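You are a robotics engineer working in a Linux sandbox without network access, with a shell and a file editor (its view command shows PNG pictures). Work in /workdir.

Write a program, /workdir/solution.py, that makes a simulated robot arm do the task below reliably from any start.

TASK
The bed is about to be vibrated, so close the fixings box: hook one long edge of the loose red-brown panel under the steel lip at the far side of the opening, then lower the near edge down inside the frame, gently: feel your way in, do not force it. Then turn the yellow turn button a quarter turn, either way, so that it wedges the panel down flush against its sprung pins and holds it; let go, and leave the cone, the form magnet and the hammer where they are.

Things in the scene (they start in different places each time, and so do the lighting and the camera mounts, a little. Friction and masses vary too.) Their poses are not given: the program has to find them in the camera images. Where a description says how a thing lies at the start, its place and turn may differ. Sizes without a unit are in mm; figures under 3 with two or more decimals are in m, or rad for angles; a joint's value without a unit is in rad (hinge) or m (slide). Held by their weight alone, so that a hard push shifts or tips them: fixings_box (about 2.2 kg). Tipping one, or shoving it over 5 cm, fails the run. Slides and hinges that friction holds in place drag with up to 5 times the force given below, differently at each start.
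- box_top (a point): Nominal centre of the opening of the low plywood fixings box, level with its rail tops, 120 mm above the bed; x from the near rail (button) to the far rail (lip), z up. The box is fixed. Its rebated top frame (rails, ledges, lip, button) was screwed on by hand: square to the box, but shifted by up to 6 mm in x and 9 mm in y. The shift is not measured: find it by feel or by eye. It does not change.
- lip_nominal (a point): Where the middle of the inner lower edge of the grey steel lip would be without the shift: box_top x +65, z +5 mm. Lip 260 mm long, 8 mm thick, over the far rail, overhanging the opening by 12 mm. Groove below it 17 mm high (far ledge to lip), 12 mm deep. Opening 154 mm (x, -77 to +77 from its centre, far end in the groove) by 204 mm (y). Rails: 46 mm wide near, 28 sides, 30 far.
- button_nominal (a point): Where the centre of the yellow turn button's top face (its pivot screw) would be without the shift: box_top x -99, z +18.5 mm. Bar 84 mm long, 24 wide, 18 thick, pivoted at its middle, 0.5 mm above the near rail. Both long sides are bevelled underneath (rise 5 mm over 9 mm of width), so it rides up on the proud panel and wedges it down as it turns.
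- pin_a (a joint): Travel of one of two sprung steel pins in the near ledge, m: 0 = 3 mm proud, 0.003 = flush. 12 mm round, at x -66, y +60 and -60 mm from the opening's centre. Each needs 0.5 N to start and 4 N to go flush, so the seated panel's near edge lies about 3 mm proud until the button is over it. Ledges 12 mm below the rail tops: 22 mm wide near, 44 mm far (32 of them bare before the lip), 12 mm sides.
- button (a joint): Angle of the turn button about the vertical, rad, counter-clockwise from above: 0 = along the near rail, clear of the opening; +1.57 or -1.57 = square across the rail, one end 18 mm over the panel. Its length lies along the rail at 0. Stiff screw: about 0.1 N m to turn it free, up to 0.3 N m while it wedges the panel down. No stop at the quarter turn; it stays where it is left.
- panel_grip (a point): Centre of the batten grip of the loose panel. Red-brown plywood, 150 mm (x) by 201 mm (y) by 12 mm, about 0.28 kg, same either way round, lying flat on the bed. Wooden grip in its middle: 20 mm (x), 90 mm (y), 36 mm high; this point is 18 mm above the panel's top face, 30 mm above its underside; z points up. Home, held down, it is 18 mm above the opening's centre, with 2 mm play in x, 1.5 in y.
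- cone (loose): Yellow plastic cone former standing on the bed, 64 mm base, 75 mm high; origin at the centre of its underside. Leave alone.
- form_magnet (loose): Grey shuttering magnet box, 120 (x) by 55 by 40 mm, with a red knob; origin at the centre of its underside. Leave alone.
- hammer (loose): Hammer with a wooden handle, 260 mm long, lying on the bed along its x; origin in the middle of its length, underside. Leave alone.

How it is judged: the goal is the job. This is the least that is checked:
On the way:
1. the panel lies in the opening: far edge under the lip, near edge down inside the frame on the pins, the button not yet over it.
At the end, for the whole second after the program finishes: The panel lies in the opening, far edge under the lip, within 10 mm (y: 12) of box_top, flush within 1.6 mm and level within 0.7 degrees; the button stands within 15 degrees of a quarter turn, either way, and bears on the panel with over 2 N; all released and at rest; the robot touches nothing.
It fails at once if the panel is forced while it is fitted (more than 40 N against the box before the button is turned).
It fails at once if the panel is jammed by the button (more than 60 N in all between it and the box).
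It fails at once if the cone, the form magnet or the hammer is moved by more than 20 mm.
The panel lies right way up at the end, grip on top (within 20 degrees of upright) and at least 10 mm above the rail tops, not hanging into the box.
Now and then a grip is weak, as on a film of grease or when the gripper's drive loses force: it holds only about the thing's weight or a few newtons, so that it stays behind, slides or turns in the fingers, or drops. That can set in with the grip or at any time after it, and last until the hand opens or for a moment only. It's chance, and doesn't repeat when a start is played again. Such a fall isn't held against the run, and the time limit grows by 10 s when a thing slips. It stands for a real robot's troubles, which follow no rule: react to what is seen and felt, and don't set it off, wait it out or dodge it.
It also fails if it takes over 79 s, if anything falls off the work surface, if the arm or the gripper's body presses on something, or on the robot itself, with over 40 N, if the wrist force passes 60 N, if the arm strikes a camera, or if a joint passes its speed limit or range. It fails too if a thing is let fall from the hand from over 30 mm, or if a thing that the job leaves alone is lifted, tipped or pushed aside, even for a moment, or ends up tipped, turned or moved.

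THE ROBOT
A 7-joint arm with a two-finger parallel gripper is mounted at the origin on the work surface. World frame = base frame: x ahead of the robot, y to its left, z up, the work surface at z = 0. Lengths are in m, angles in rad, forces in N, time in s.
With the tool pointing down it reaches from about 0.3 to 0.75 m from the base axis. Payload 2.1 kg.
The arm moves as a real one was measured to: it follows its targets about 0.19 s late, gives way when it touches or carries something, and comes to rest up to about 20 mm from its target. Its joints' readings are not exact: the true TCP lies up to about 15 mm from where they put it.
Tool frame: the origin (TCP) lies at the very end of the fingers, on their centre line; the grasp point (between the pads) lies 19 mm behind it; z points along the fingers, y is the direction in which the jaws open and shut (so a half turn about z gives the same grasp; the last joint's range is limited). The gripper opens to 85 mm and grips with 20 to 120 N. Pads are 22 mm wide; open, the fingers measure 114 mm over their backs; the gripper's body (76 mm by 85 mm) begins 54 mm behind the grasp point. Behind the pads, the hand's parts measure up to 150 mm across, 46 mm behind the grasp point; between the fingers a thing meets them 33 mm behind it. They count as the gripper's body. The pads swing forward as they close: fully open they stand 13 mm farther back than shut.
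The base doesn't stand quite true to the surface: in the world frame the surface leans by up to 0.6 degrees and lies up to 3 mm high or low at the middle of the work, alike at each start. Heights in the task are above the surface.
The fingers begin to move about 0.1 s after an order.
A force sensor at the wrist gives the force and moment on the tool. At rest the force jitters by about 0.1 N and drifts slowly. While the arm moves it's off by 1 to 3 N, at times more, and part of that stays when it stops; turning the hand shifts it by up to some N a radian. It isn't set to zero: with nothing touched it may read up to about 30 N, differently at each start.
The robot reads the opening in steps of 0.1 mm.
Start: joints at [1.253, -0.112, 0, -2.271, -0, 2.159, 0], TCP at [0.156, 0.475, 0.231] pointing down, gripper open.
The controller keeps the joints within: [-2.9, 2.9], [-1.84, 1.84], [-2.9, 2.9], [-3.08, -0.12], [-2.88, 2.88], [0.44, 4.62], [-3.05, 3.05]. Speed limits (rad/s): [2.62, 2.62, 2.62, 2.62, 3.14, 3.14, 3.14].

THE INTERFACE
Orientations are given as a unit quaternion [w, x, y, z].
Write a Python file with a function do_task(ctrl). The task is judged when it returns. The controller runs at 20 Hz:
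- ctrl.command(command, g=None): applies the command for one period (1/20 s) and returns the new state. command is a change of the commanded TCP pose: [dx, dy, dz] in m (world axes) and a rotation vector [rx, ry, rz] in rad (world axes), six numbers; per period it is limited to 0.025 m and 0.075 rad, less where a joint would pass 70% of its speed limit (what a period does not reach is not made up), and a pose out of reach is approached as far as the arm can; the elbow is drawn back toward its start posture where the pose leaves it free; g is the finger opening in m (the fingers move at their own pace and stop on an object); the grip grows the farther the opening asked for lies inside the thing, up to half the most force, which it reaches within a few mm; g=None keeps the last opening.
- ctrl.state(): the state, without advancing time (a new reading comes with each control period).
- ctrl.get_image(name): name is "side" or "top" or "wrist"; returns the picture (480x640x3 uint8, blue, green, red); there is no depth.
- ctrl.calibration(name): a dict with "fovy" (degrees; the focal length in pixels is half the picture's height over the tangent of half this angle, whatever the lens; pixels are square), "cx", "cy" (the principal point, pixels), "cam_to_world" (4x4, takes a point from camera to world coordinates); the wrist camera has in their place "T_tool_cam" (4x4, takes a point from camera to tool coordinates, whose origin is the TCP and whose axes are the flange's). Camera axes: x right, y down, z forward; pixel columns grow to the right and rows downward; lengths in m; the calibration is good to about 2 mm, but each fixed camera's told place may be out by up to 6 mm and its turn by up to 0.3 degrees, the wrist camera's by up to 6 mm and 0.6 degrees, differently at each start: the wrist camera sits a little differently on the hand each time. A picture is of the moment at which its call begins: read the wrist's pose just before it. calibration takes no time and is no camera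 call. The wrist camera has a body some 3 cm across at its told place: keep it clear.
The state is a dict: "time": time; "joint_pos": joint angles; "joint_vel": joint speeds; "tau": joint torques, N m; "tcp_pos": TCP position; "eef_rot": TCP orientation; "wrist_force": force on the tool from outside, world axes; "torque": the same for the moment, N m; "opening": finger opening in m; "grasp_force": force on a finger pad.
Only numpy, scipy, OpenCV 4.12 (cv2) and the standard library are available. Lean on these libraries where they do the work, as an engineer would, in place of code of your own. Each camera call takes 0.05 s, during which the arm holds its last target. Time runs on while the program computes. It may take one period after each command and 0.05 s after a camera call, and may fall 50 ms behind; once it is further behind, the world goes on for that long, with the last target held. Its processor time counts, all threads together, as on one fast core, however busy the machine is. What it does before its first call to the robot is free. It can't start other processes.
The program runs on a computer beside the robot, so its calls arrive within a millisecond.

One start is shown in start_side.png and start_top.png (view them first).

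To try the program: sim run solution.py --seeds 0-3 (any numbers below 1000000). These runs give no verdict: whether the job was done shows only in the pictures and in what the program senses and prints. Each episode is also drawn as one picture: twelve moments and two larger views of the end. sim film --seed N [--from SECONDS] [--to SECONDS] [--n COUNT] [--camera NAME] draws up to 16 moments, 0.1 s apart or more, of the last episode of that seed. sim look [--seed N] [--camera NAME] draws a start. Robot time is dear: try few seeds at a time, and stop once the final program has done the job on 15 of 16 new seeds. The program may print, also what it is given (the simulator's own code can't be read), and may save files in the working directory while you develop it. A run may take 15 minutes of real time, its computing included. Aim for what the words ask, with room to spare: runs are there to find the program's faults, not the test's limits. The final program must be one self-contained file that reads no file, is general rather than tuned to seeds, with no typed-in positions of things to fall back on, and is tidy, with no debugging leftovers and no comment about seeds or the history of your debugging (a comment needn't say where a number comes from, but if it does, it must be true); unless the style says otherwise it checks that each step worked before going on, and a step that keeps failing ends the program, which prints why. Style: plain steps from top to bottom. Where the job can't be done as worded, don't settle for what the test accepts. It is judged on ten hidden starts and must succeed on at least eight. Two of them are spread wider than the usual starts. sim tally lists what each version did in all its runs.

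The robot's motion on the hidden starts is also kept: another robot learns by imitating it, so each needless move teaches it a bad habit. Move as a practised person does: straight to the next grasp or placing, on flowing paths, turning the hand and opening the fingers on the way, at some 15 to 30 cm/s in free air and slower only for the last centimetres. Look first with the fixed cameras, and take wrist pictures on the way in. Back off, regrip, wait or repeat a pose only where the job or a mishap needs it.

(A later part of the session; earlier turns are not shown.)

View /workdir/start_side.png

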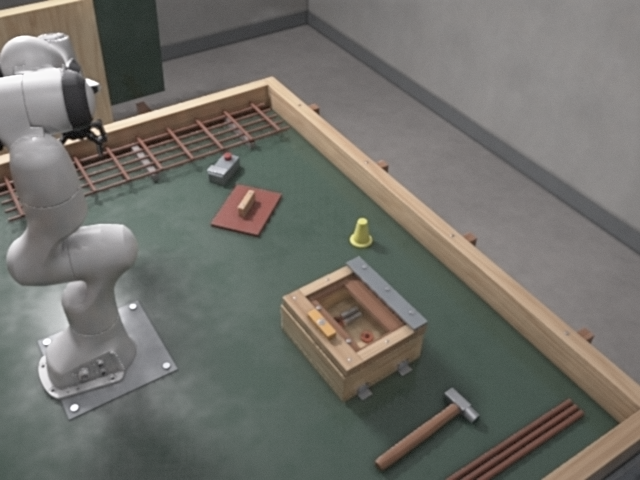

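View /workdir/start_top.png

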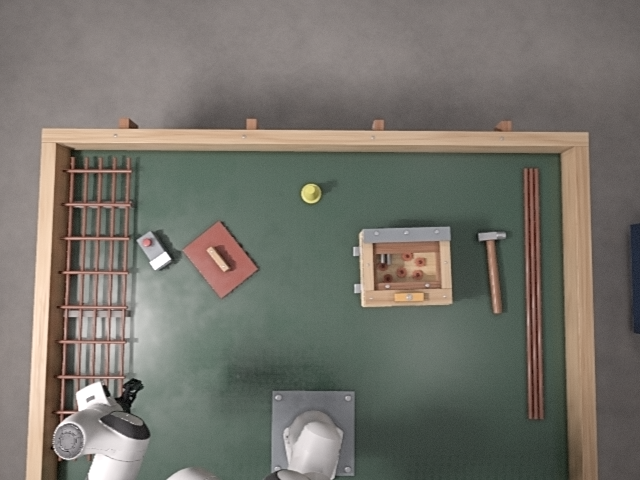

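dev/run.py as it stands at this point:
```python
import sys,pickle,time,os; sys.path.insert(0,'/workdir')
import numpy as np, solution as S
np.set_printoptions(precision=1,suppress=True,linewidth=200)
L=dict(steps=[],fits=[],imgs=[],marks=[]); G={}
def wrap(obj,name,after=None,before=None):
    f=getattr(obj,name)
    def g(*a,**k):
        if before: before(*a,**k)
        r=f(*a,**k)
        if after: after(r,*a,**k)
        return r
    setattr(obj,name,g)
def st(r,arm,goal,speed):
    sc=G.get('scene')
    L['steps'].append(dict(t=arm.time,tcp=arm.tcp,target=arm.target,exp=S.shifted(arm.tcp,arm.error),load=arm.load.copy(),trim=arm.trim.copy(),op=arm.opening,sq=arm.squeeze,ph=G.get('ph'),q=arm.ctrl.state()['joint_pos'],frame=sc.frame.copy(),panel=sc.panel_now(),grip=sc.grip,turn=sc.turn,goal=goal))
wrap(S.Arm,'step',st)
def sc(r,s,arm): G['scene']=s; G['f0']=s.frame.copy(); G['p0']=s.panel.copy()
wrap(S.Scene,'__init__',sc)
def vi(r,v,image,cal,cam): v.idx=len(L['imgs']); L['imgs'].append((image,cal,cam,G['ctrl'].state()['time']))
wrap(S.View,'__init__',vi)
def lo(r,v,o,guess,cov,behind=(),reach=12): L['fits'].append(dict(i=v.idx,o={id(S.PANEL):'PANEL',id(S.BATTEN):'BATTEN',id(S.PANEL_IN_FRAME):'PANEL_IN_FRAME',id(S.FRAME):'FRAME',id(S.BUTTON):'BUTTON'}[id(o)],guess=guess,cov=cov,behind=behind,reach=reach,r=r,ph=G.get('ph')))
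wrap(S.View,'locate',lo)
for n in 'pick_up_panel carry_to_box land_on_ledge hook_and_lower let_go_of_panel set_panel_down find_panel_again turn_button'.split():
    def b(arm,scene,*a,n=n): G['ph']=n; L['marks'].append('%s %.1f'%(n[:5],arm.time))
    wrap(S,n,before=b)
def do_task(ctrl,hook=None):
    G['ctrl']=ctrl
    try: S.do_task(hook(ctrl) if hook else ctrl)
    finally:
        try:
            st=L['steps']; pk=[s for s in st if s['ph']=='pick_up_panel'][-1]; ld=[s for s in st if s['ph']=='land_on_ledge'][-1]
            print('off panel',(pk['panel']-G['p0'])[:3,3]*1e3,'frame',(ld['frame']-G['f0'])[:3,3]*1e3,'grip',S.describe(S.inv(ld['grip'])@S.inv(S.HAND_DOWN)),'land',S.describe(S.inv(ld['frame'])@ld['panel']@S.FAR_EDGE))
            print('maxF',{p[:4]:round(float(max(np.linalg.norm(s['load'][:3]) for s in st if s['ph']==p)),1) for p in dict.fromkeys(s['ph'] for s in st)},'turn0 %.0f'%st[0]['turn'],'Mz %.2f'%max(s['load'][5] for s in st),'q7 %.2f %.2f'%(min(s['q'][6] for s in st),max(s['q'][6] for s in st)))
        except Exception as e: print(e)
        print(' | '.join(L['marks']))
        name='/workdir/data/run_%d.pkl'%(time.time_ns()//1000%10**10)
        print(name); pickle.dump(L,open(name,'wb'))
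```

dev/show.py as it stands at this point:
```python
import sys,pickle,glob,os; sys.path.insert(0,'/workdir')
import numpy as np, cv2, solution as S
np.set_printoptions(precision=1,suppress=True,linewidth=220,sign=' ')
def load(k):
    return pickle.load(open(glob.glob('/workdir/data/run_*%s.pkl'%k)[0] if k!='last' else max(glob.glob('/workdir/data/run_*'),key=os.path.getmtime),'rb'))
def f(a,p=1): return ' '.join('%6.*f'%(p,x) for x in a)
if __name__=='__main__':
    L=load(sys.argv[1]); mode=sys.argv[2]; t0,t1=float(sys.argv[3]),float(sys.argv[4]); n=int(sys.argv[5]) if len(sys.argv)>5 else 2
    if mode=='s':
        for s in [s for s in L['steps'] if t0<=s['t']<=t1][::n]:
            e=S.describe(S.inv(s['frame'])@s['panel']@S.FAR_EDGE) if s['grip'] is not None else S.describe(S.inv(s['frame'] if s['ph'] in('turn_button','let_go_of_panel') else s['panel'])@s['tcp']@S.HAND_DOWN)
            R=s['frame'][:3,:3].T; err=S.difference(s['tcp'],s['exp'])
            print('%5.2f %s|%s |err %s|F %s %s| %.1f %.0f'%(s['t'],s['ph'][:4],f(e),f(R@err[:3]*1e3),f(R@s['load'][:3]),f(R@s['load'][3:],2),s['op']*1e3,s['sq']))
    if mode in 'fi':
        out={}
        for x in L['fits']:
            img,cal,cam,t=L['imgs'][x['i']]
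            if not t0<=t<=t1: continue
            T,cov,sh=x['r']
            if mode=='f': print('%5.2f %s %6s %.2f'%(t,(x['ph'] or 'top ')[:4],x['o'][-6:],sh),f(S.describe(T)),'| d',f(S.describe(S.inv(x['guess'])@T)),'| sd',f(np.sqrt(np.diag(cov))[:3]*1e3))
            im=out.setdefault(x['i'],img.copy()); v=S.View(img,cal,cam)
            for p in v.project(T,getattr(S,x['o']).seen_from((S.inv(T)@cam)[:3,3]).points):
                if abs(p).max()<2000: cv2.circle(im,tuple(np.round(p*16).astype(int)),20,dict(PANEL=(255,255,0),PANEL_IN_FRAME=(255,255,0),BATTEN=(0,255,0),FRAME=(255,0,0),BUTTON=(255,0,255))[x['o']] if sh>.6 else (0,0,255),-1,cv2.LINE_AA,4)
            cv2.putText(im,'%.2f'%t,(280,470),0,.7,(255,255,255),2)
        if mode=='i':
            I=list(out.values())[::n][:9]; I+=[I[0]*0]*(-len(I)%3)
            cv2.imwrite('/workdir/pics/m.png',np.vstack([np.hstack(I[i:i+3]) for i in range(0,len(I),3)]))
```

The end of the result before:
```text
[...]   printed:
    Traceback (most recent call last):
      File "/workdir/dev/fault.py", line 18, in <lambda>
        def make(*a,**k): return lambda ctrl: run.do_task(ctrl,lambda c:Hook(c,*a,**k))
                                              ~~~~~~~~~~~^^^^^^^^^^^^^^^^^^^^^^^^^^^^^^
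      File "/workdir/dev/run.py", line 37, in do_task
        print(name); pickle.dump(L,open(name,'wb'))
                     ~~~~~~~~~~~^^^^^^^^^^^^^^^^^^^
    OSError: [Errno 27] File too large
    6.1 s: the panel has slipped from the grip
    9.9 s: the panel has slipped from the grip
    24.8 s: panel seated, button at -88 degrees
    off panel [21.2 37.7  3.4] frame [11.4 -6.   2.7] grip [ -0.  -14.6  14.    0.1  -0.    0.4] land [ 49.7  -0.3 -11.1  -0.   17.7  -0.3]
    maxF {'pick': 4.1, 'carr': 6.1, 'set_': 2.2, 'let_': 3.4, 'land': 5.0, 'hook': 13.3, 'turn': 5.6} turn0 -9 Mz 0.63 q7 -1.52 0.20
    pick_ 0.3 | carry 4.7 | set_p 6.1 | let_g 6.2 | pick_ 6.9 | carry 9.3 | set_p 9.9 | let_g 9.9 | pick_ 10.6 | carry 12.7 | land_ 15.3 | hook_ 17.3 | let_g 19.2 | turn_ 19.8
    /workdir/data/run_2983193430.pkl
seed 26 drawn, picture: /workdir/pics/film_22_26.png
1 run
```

```bash
cd /workdir; sed -i "s/print(name); pickle.dump(L,open(name,'wb'))/import cv2; L['imgs']=[(cv2.imencode('.jpg',i[0],[1,97,cv2.IMWRITE_JPEG_SAMPLING_FACTOR,cv2.IMWRITE_JPEG_SAMPLING_FACTOR_444])[1],*i[1:]) for i in L['imgs']]; print(name); pickle.dump(L,open(name,'wb'))/" dev/run.py
sed -i "s/img,cal,cam,t=L\['imgs'\]\[x\['i'\]\]$/img,cal,cam,t=L['imgs'][x['i']]; img=img if img.ndim==3 else cv2.imdecode(img,1)/" dev/show.py
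python3 dev/show.py 2876848433 s 7.3 10.2 2| cut -c1-135; python3 dev/show.py 2811775361 s 3.8 7 2| cut -c1-135; python3 dev/show.py 2811775361 f 3.8 7.1; sim film --seed 26 --from 8.9 --to 10.5 --n 16 --camera wrist
```

```text
 7.33 land|  50.2    4.2    5.3    1.0   17.0    0.3 |err    2.8   -0.5   -0.2|F    0.3   -0.8   -1.2  -0.10  -0.70  -0.02| 19.0 59
 7.47 land|  49.1    2.1    4.2    0.7   17.1    0.2 |err    1.0   -1.6   -0.8|F    0.0   -1.0   -1.2  -0.12  -0.69  -0.02| 19.0 59
 7.62 land|  49.6    2.2    3.3    0.3   17.1    0.0 |err    0.8   -1.6   -1.4|F    0.1   -1.0   -0.9  -0.11  -0.70  -0.03| 19.0 59
 7.78 land|  50.6    4.0    3.0    0.2   17.1   -0.1 |err    1.7   -0.8   -1.6|F    0.2   -0.7   -1.1  -0.09  -0.71  -0.03| 19.0 59
 7.92 land|  50.4    2.3    2.7    0.1   17.1   -0.1 |err    1.7   -0.7   -2.0|F    0.2   -0.8   -1.0  -0.10  -0.70  -0.03| 19.0 59
 8.07 land|  50.0    2.4    2.6   -0.0   17.1   -0.2 |err    1.2   -1.7   -2.2|F    0.3   -1.0   -1.0  -0.12  -0.70  -0.02| 19.0 59
 8.22 land|  50.1    2.9    3.3   -0.1   17.1   -0.1 |err    1.1   -1.4   -1.9|F    0.2   -1.0   -1.2  -0.11  -0.70  -0.02| 19.0 59
 8.38 land|  50.1    3.2    4.2   -0.1   17.0   -0.1 |err    1.1   -0.3   -0.9|F    0.2   -0.8   -1.2  -0.11  -0.70  -0.03| 19.0 59
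 8.53 land|  49.9    3.1    4.7   -0.1   16.9   -0.1 |err    0.9   -0.4   -0.1|F   -0.1   -0.0    0.2   0.00   0.02   0.01| 19.0 59
 8.62 land|  49.7    3.0    4.2   -0.1   17.0   -0.0 |err    0.5   -0.6    0.3|F   -0.1   -0.0    0.1  -0.02   0.01   0.02| 19.0 59
 8.78 land|  50.0    3.6    3.3   -0.2   16.9   -0.0 |err    0.1    0.0    5.5|F    0.2   -0.1    0.4  -0.03  -0.01   0.02| 19.0 59
 8.93 land|  47.4    5.6   -2.2   -0.1   17.4    0.3 |err   -1.6    1.8    8.2|F   -0.0   -0.4    2.0   0.10   0.04   0.01| 19.0 59
 9.03 land|  47.0    5.6   -4.2   -0.0   17.5    0.4 |err   -3.2    2.4    7.3|F   -0.5   -0.1    5.4   0.63   0.21   0.07| 19.0 60
 9.18 land|  47.6    6.9   -4.5    0.1   17.0    0.6 |err   -3.1    2.0    8.8|F   -1.0    0.4    6.2   0.79   0.38   0.13| 19.0 60
 9.32 land|  48.1    6.6   -4.5    0.1   16.8    0.6 |err   -3.2    4.0    7.9|F   -0.7    0.9    6.3   0.93   0.30   0.09| 19.0 60
 9.43 land|  48.6    5.0   -3.7    0.1   16.7    0.5 |err   -2.8    5.0    7.5|F   -0.2    1.0    5.1   0.80   0.11   0.02| 19.0 59
 9.57 land|  47.1   -1.6   -3.8    0.2   16.8    0.0 |err   -3.2    2.7    7.7|F   -0.2    2.7    2.0   1.04   0.02  -0.04| 19.0 59
 9.72 hook|  47.9   -1.0   -8.1    0.3   17.1    0.2 |err   -3.7    3.1    3.5|F   -0.2    1.4    0.6   0.51   0.04  -0.03| 19.0 59
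 9.82 hook|  50.1   -1.1   -9.5    0.3   17.1    0.2 |err   -2.2    3.5    1.1|F   -1.1    2.6    1.4   0.76   0.28  -0.11| 19.0 59
 9.97 hook|  55.4   -1.2   -8.8    0.3   16.8    0.1 |err   -1.7    2.7    1.8|F   -0.6    2.7    0.5   0.73   0.15  -0.07| 19.0 59
10.12 hook|  61.7   -1.2   -9.8    0.1   16.5    0.1 |err   -2.1    1.8    1.8|F   -0.7    2.7    1.6   0.64   0.26  -0.09| 19.0 59
 3.87 carr|  63.5  621.0 -120.2   64.1   -0.1   -0.1 |err    2.6    2.3   -1.0|F   -0.7   -1.3    0.3  -0.25   0.07  -0.00| 18.6 60
 3.97 carr|  63.6  620.9 -119.6   64.3   -0.0   -0.3 |err    2.4    2.5   -1.0|F   -0.8   -1.1   -0.7  -0.10   0.09  -0.01| 21.4 60
 4.07 carr|  66.2  621.9 -113.1   64.7   -0.3   -0.7 |err    3.9    2.7   -3.4|F   -0.4   -1.0   -1.3  -0.12   0.09   0.00| 21.5 60
 4.22 carr|  64.1  622.8  -97.4   64.7   -0.1   -0.1 |err    6.3    3.6   -6.3|F    0.1   -1.3   -1.4  -0.06   0.02  -0.00| 21.5 60
 4.32 carr|  61.8  622.0  -72.6   64.6    0.3    0.2 |err    4.9    3.4   -9.2|F   -0.6   -1.0   -2.5  -0.07   0.05  -0.01| 21.5 60
 4.47 set_|  64.1  622.4  -66.7   64.3    1.6    7.0 |err    3.3    3.4   -2.1|F   -0.1   -0.8   -0.2  -0.03   0.04   0.00| 21.5 60
 4.57 set_|  63.2  622.0  -35.0   64.2    1.1    6.9 |err    3.0    3.7    5.7|F    0.2    0.5    1.7  -0.02   0.03  -0.00| 21.5 60
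 4.67 set_|  59.3  618.1  -15.6   64.0    1.3    7.0 |err   -0.2    1.1    9.5|F   -0.3   -0.9    1.0  -0.06   0.08   0.01| 21.5 60
 4.77 set_|  58.3  616.3   -6.0   63.9    1.4    7.0 |err   -3.2   -2.1    8.4|F   -0.7   -1.4    1.0  -0.08   0.09  -0.00| 21.5 60
 4.92 set_|  59.2  617.6   -3.3   63.9    1.5    6.9 |err   -2.3   -1.3    6.0|F    0.2    0.6   -0.5   0.04  -0.05   0.00| 21.5 60
 5.07 set_|  57.9  615.3  -10.7   63.8    2.3    6.5 |err   -2.6   -1.8    6.8|F    0.1    0.4   -0.3   0.03  -0.04   0.01| 21.5 60
 5.17 set_|  62.2  616.1  -21.3   63.7    2.1    5.3 |err   -2.5   -2.6    9.3|F    1.0    0.9    0.5   0.05  -0.03  -0.01| 21.5 60
 5.32 set_|  67.3  618.0  -54.4   63.7    0.9    2.5 |err    5.9   -1.1   11.1|F    0.7    0.0   -0.6   0.08  -0.02  -0.00| 21.5 60
 5.47 set_|  56.7  620.3 -132.8   65.3    2.2    2.5 |err   -2.4   -2.8   -3.3|F   -0.8    0.3   -2.4   0.07   0.11   0.00| 21.5 60
 5.57 set_|  59.1  622.5 -135.9   65.2    1.8    1.8 |err   -5.1   -1.9   -6.0|F   -0.9    0.8   -2.3   0.08   0.16  -0.00| 21.5 60
 5.72 set_|  71.9  625.4 -114.6   64.4   -0.1   -0.9 |err    3.1    2.7   -2.7|F   -0.2    1.0   -1.0   0.11   0.08   0.01| 21.5 60
 5.87 set_|  60.7  620.7 -121.6   63.8   -0.2    0.1 |err    2.1    2.2    1.0|F   -0.1    0.9   -0.8   0.08   0.11   0.00| 21.5 60
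 5.97 set_|  58.0  619.3 -124.3   63.8   -0.1    0.2 |err   -1.3    0.5    1.7|F   -0.4    0.6   -1.6   0.06   0.16   0.01| 21.5 60
 6.12 set_|  63.2  622.8 -120.3   65.0    0.5    0.5 |err   -3.9   -0.9    0.6|F   -0.2    0.7   -1.3   0.07   0.14   0.00| 21.5 60
 6.27 set_|  65.9  622.8 -120.7   64.4    0.4   -0.3 |err   -1.2   -0.3    2.3|F   -0.0    0.8   -1.1   0.07   0.13   0.01| 21.5 60
 6.37 set_|  66.0  622.5 -121.8   64.2    0.2   -0.4 |err    0.9    0.4    3.2|F   -0.2    1.0   -0.8   0.09   0.12   0.01| 21.5 60
 6.52 let_|  27.4  541.8  -10.1   62.7   -2.2   -7.4 |err   -0.0    0.1    0.1|F   -0.2    0.6   -1.4   0.07   0.15   0.00| 21.5 0
 6.62 let_|  27.1  540.9  -11.5   62.6   -2.3   -7.5 |err   -1.0   -0.8   -1.7|F   -0.2    0.5   -1.3   0.06   0.14  -0.00| 27.4 0
 6.72 let_|  26.8  540.9  -12.8   62.6   -2.4   -7.5 |err   -1.1   -0.9   -2.5|F   -0.3    0.6   -1.3   0.06   0.15   0.00| 42.2 0
 6.82 let_|  26.4  541.3  -13.3   62.5   -2.3   -7.5 |err   -1.5   -1.0   -3.8|F   -0.2    0.7   -1.5   0.06   0.15   0.00| 50.0 0
 6.92 let_|  26.1  542.1  -13.2   62.6   -2.3   -7.5 |err   -1.9   -0.5   -4.1|F   -0.2    0.6   -1.7   0.06   0.16   0.00| 50.0 0
 3.82 pick  PANEL 0.96  516.0  290.1   18.3   64.7   -0.0   -0.2 | d    4.2   -0.2    0.4    0.3   -0.2   -0.2 | sd    0.2    0.1    0.5
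 4.12 carr  PANEL 0.51  517.0  292.1   23.3   65.5   -0.5    0.0 | d    0.1    2.2   -1.5    0.1   -0.2    0.8 | sd    0.2    0.1    0.3
 4.12 carr  PANEL 0.98  516.5  291.3   18.0   65.2    0.1   -0.2 | d   -0.8    2.3   -6.8   -0.2    0.4    0.6 | sd    0.2    0.1    0.7
 4.42 carr  PANEL 0.28  514.5  290.8   82.9   65.2    0.4    0.2 | d   -0.1   -0.5    0.0   -0.0   -0.0   -0.0 | sd    0.2    0.2    0.4
 4.42 carr  PANEL 0.66  517.8  290.5   36.5   65.1    1.8    7.1 | d    1.4   -3.9  -46.3   -0.2    1.4    6.9 | sd    0.2    0.2    2.3
 4.82 set_  PANEL 0.29  518.9  283.0  138.6   65.8    1.4   22.1 | d    0.7   -7.0    5.3    1.2    0.0   15.1 | sd    0.3    0.7    3.0
 5.02 set_  PANEL 0.30  517.7  284.5  134.8   65.6    1.6   19.6 | d    0.5   -5.7   -0.5    1.0    0.1   12.8 | sd    0.3    0.5    3.0
 5.22 set_  PANEL 0.30  515.5  286.3  121.5   65.6    2.2   15.9 | d    0.6    0.0    1.8    1.2    0.2   10.5 | sd    0.3    0.4    3.5
 5.42 set_  PANEL 0.79  516.6  290.4   25.5   65.8    1.8    3.0 | d    4.6   -0.8  -47.8    1.4    0.7    0.8 | sd    0.2    0.2    0.9
 5.62 set_  PANEL 0.99  516.8  291.8   18.4   65.6    0.9    0.2 | d    1.4   -3.0   13.8   -0.3   -0.9   -1.6 | sd    0.1    0.2    0.8
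 5.82 set_  PANEL 0.97  517.3  292.6   18.3   64.7   -0.3   -0.0 | d   -4.0    4.7   -6.0   -0.4   -0.2    0.8 | sd    0.2    0.2    0.8
 6.02 set_  PANEL 0.97  516.5  291.8   19.1   65.7    0.6    0.5 | d    5.6   -4.6    5.2    1.2    0.7    0.4 | sd    0.2    0.2    0.8
 6.22 set_  PANEL 0.99  516.6  292.5   18.2   65.3    0.5    0.1 | d    0.2    1.0   -0.9   -0.3    0.0   -0.3 | sd    0.1    0.2    0.8
 6.42 set_  PANEL 0.99  516.6  292.5   17.9   65.3    0.4    0.0 | d   -0.2    1.6    1.1    0.4    0.1    0.4 | sd    0.1    0.2    0.7
 7.07 let_  PANEL 0.99  516.6  292.8   17.8   65.3    0.4   -0.2 | d    0.3    0.1   -0.1    0.0   -0.0   -0.2 | sd    0.1    0.2    0.6
 7.07 let_ BATTEN 0.98  516.6  292.8   17.8   65.3    0.4   -0.2 | d    0.0   -0.0   -0.1    0.0   -0.0    0.0 | sd    0.1    0.3    0.5
 7.07 let_  PANEL 0.00  493.1 -263.4  129.7    0.7    1.0    0.0 | d    0.0    0.0    0.0   -0.0    0.0   -0.0 | sd    4.0    4.0    4.0
 7.07 let_  PANEL 0.00  486.2 -263.5  134.9    0.7    5.0    0.0 | d    0.0    0.0    0.0    0.0    0.0    0.0 | sd    4.0    4.0    4.0
 7.07 let_  PANEL 0.00  471.5 -263.7  144.9    0.7   13.0    0.0 | d    0.0    0.0    0.0    0.0    0.0   -0.0 | sd    4.0    4.0    4.0
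 7.07 let_  PANEL 0.78  516.4  293.3   12.0   64.7    0.2  -10.1 | d    1.8    2.8    2.2    0.5    1.3   15.4 | sd    0.2    0.2    0.7
 7.07 let_  PANEL 0.41  547.4  283.0   20.9   66.1   -5.9   38.5 | d    7.2    9.3   -2.9    1.7    1.1   -5.0 | sd    0.2    1.3    1.6
 7.07 let_  PANEL 0.43  544.5  302.8   37.4  -27.2   -6.5  -43.8 | d   -3.4    1.5    2.4  -12.5   -7.5    1.0 | sd    0.2    1.1    0.9
 7.07 let_  PANEL 0.22  521.8  263.6   37.2  -24.3    3.0   50.0 | d   -8.6   -1.6   -2.6    5.1   -5.3   -1.3 | sd    0.6    1.3    1.5
picture: /workdir/pics/part_0_26.png
```

View /workdir/pics/part_0_26.png

```bash
cd /workdir; python3 dev/show.py 2876848433 f 6 10 | grep -v PANEL; python3 dev/show.py 2876848433 i 7.3 10 2
```

View /workdir/pics/m.png

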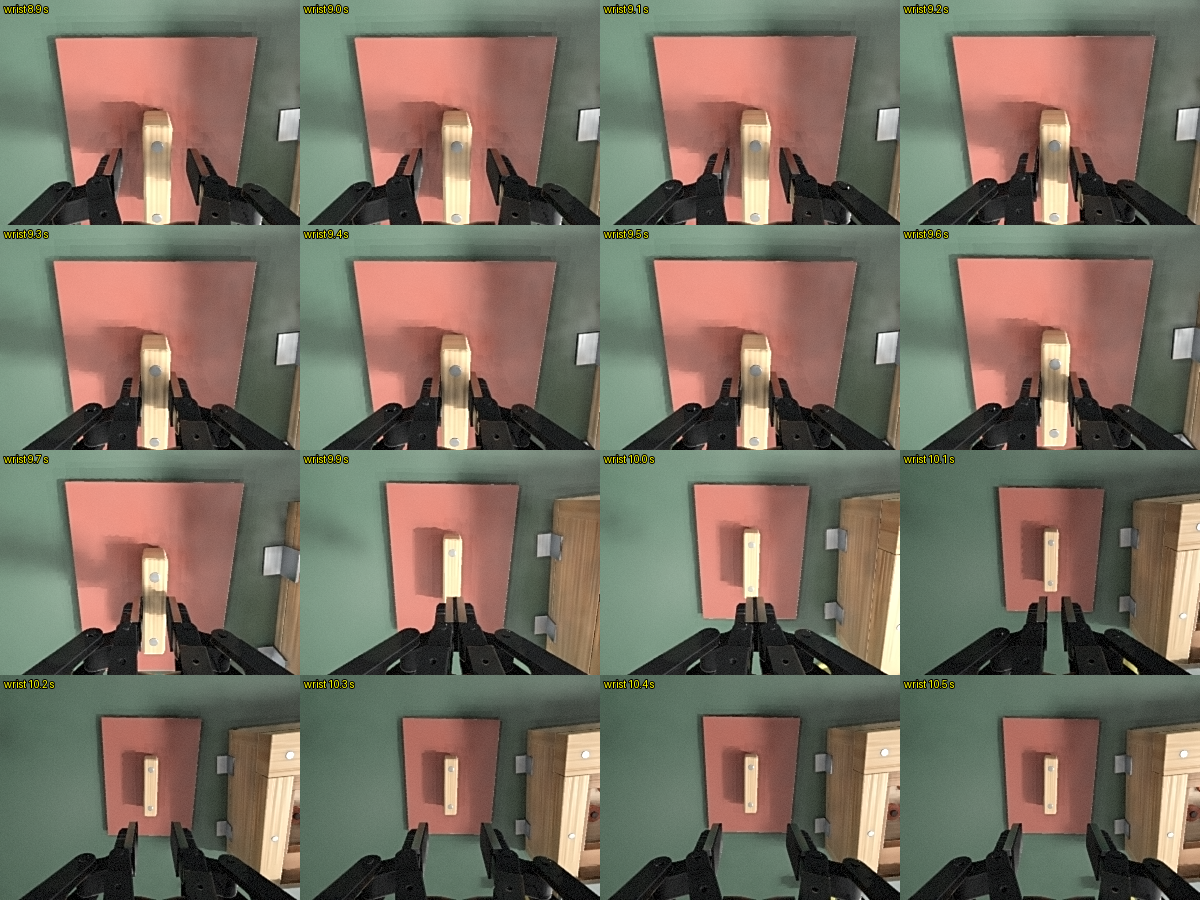

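```text
 6.03 carr  FRAME 1.00  501.6 -268.9  121.7    1.6    0.7   -0.5 | d   -8.8   -0.0   -0.4    1.3    0.7   -0.5 | sd    0.6    7.0    0.7
 6.17 carr  FRAME 1.00  500.4 -269.0  121.0    1.4    1.1   -0.7 | d   -1.2    0.0   -0.7   -0.2    0.4   -0.1 | sd    0.7    7.1    0.8
 6.33 carr  FRAME 1.00  499.2 -273.8  121.3    1.6    1.2   -0.4 | d   -1.3   -4.8    0.3    0.2    0.1    0.3 | sd    0.7    0.2    0.7
 6.47 land  FRAME 1.00  499.0 -273.8  121.3    1.5    1.4   -0.4 | d   -0.1   -0.0   -0.1   -0.1    0.2   -0.0 | sd    0.4    0.8    0.7
 6.62 land  FRAME 0.93  499.2 -274.0  120.6    1.2    1.4   -0.7 | d    0.2   -0.2   -0.7   -0.3    0.0   -0.3 | sd    0.3    0.2    0.7
 6.78 land  FRAME 1.00  499.5 -274.3  120.2    1.0    1.4   -0.9 | d    0.3   -0.3   -0.4   -0.2    0.0   -0.2 | sd    0.3    0.2    0.7
 6.92 land  FRAME 1.00  499.7 -273.7  120.3    1.0    1.5   -0.8 | d    0.2    0.6    0.2   -0.0    0.1    0.1 | sd    0.3    0.3    0.8
 7.08 land  FRAME 0.98  499.9 -273.7  120.5    0.9    1.6   -0.8 | d    0.2   -0.0    0.2   -0.0    0.0    0.0 | sd    0.3    0.2    0.9
 7.22 land  FRAME 0.97  500.2 -274.3  120.4    0.8    1.5   -0.8 | d    0.3   -0.6   -0.0   -0.2   -0.0   -0.0 | sd    0.3    0.2    0.9
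 7.38 land  FRAME 0.98  500.2 -273.5  120.4    0.7    1.5   -0.7 | d    0.0    0.7   -0.0   -0.0    0.0    0.1 | sd    0.3    0.2    1.0
 7.53 land  FRAME 0.96  500.3 -273.5  120.5    0.8    1.6   -0.7 | d    0.0   -0.0    0.1    0.0    0.0    0.0 | sd    0.3    0.3    1.0
 7.67 land  FRAME 0.91  500.2 -274.5  120.5    0.7    1.6   -0.7 | d   -0.1   -1.0   -0.0   -0.0    0.0    0.0 | sd    0.3    0.2    1.1
 7.83 land  FRAME 0.98  500.2 -273.5  120.5    0.8    1.6   -0.6 | d    0.0    1.0    0.0    0.1    0.1    0.1 | sd    0.3    0.2    1.1
 7.97 land  FRAME 0.93  500.2 -274.7  120.6    0.8    1.7   -0.6 | d   -0.1   -1.2    0.0   -0.0    0.0    0.1 | sd    0.3    0.3    1.2
 8.12 land  FRAME 0.89  500.1 -274.8  120.6    0.8    1.7   -0.6 | d   -0.0   -0.1    0.0    0.0    0.0    0.0 | sd    0.4    0.3    1.2
 8.28 land  FRAME 0.92  500.1 -274.5  120.7    0.9    1.7   -0.5 | d   -0.0    0.3    0.1    0.1    0.0    0.0 | sd    0.4    0.3    1.3
 8.47 land  FRAME 0.93  500.0 -274.7  120.8    0.9    1.7   -0.5 | d   -0.1   -0.1    0.0    0.0    0.0    0.0 | sd    0.4    0.2    1.3
 8.68 land  FRAME 0.98  499.8 -274.2  120.7    1.0    1.8   -0.4 | d   -0.2    0.4   -0.1    0.1    0.1    0.1 | sd    0.4    0.3    1.3
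 8.88 land  FRAME 0.90  500.0 -273.9  120.7    1.0    1.8   -0.3 | d    0.1    0.3    0.0   -0.0    0.0    0.1 | sd    0.4    0.2    1.3
 9.07 land  FRAME 0.88  499.9 -274.7  120.7    1.0    2.0   -0.1 | d   -0.1   -0.7   -0.0    0.1    0.2    0.3 | sd    0.4    0.2    1.3
 9.28 land  FRAME 0.88  499.6 -274.7  120.6    1.2    2.2    0.1 | d   -0.2    0.0   -0.1    0.1    0.1    0.2 | sd    0.4    0.2    1.3
 9.47 land  FRAME 0.92  499.8 -274.1  120.4    0.9    2.1    0.1 | d    0.2    0.5   -0.2   -0.2   -0.0   -0.0 | sd    0.4    0.2    1.4
 9.68 hook _FRAME 1.00  479.5 -275.6  149.3    1.2   19.1    0.2 | d   -0.1    0.4    0.2   -0.0    0.0    0.0 | sd    0.1    0.3    0.3
 9.68 hook  FRAME 0.97  499.7 -274.0  120.5    0.9    2.1    0.1 | d   -0.1    0.2    0.1    0.0    0.0   -0.0 | sd    0.5    0.3    1.5
 9.88 hook _FRAME 1.00  482.5 -275.8  145.2    1.3   19.2    0.4 | d   -0.0    0.0    0.1    0.0    0.0    0.0 | sd    0.1    0.2    0.3
 9.88 hook  FRAME 1.00  500.0 -274.0  120.6    0.9    2.2    0.1 | d    0.3   -0.0    0.1   -0.0    0.0    0.0 | sd    0.5    0.3    1.5
```

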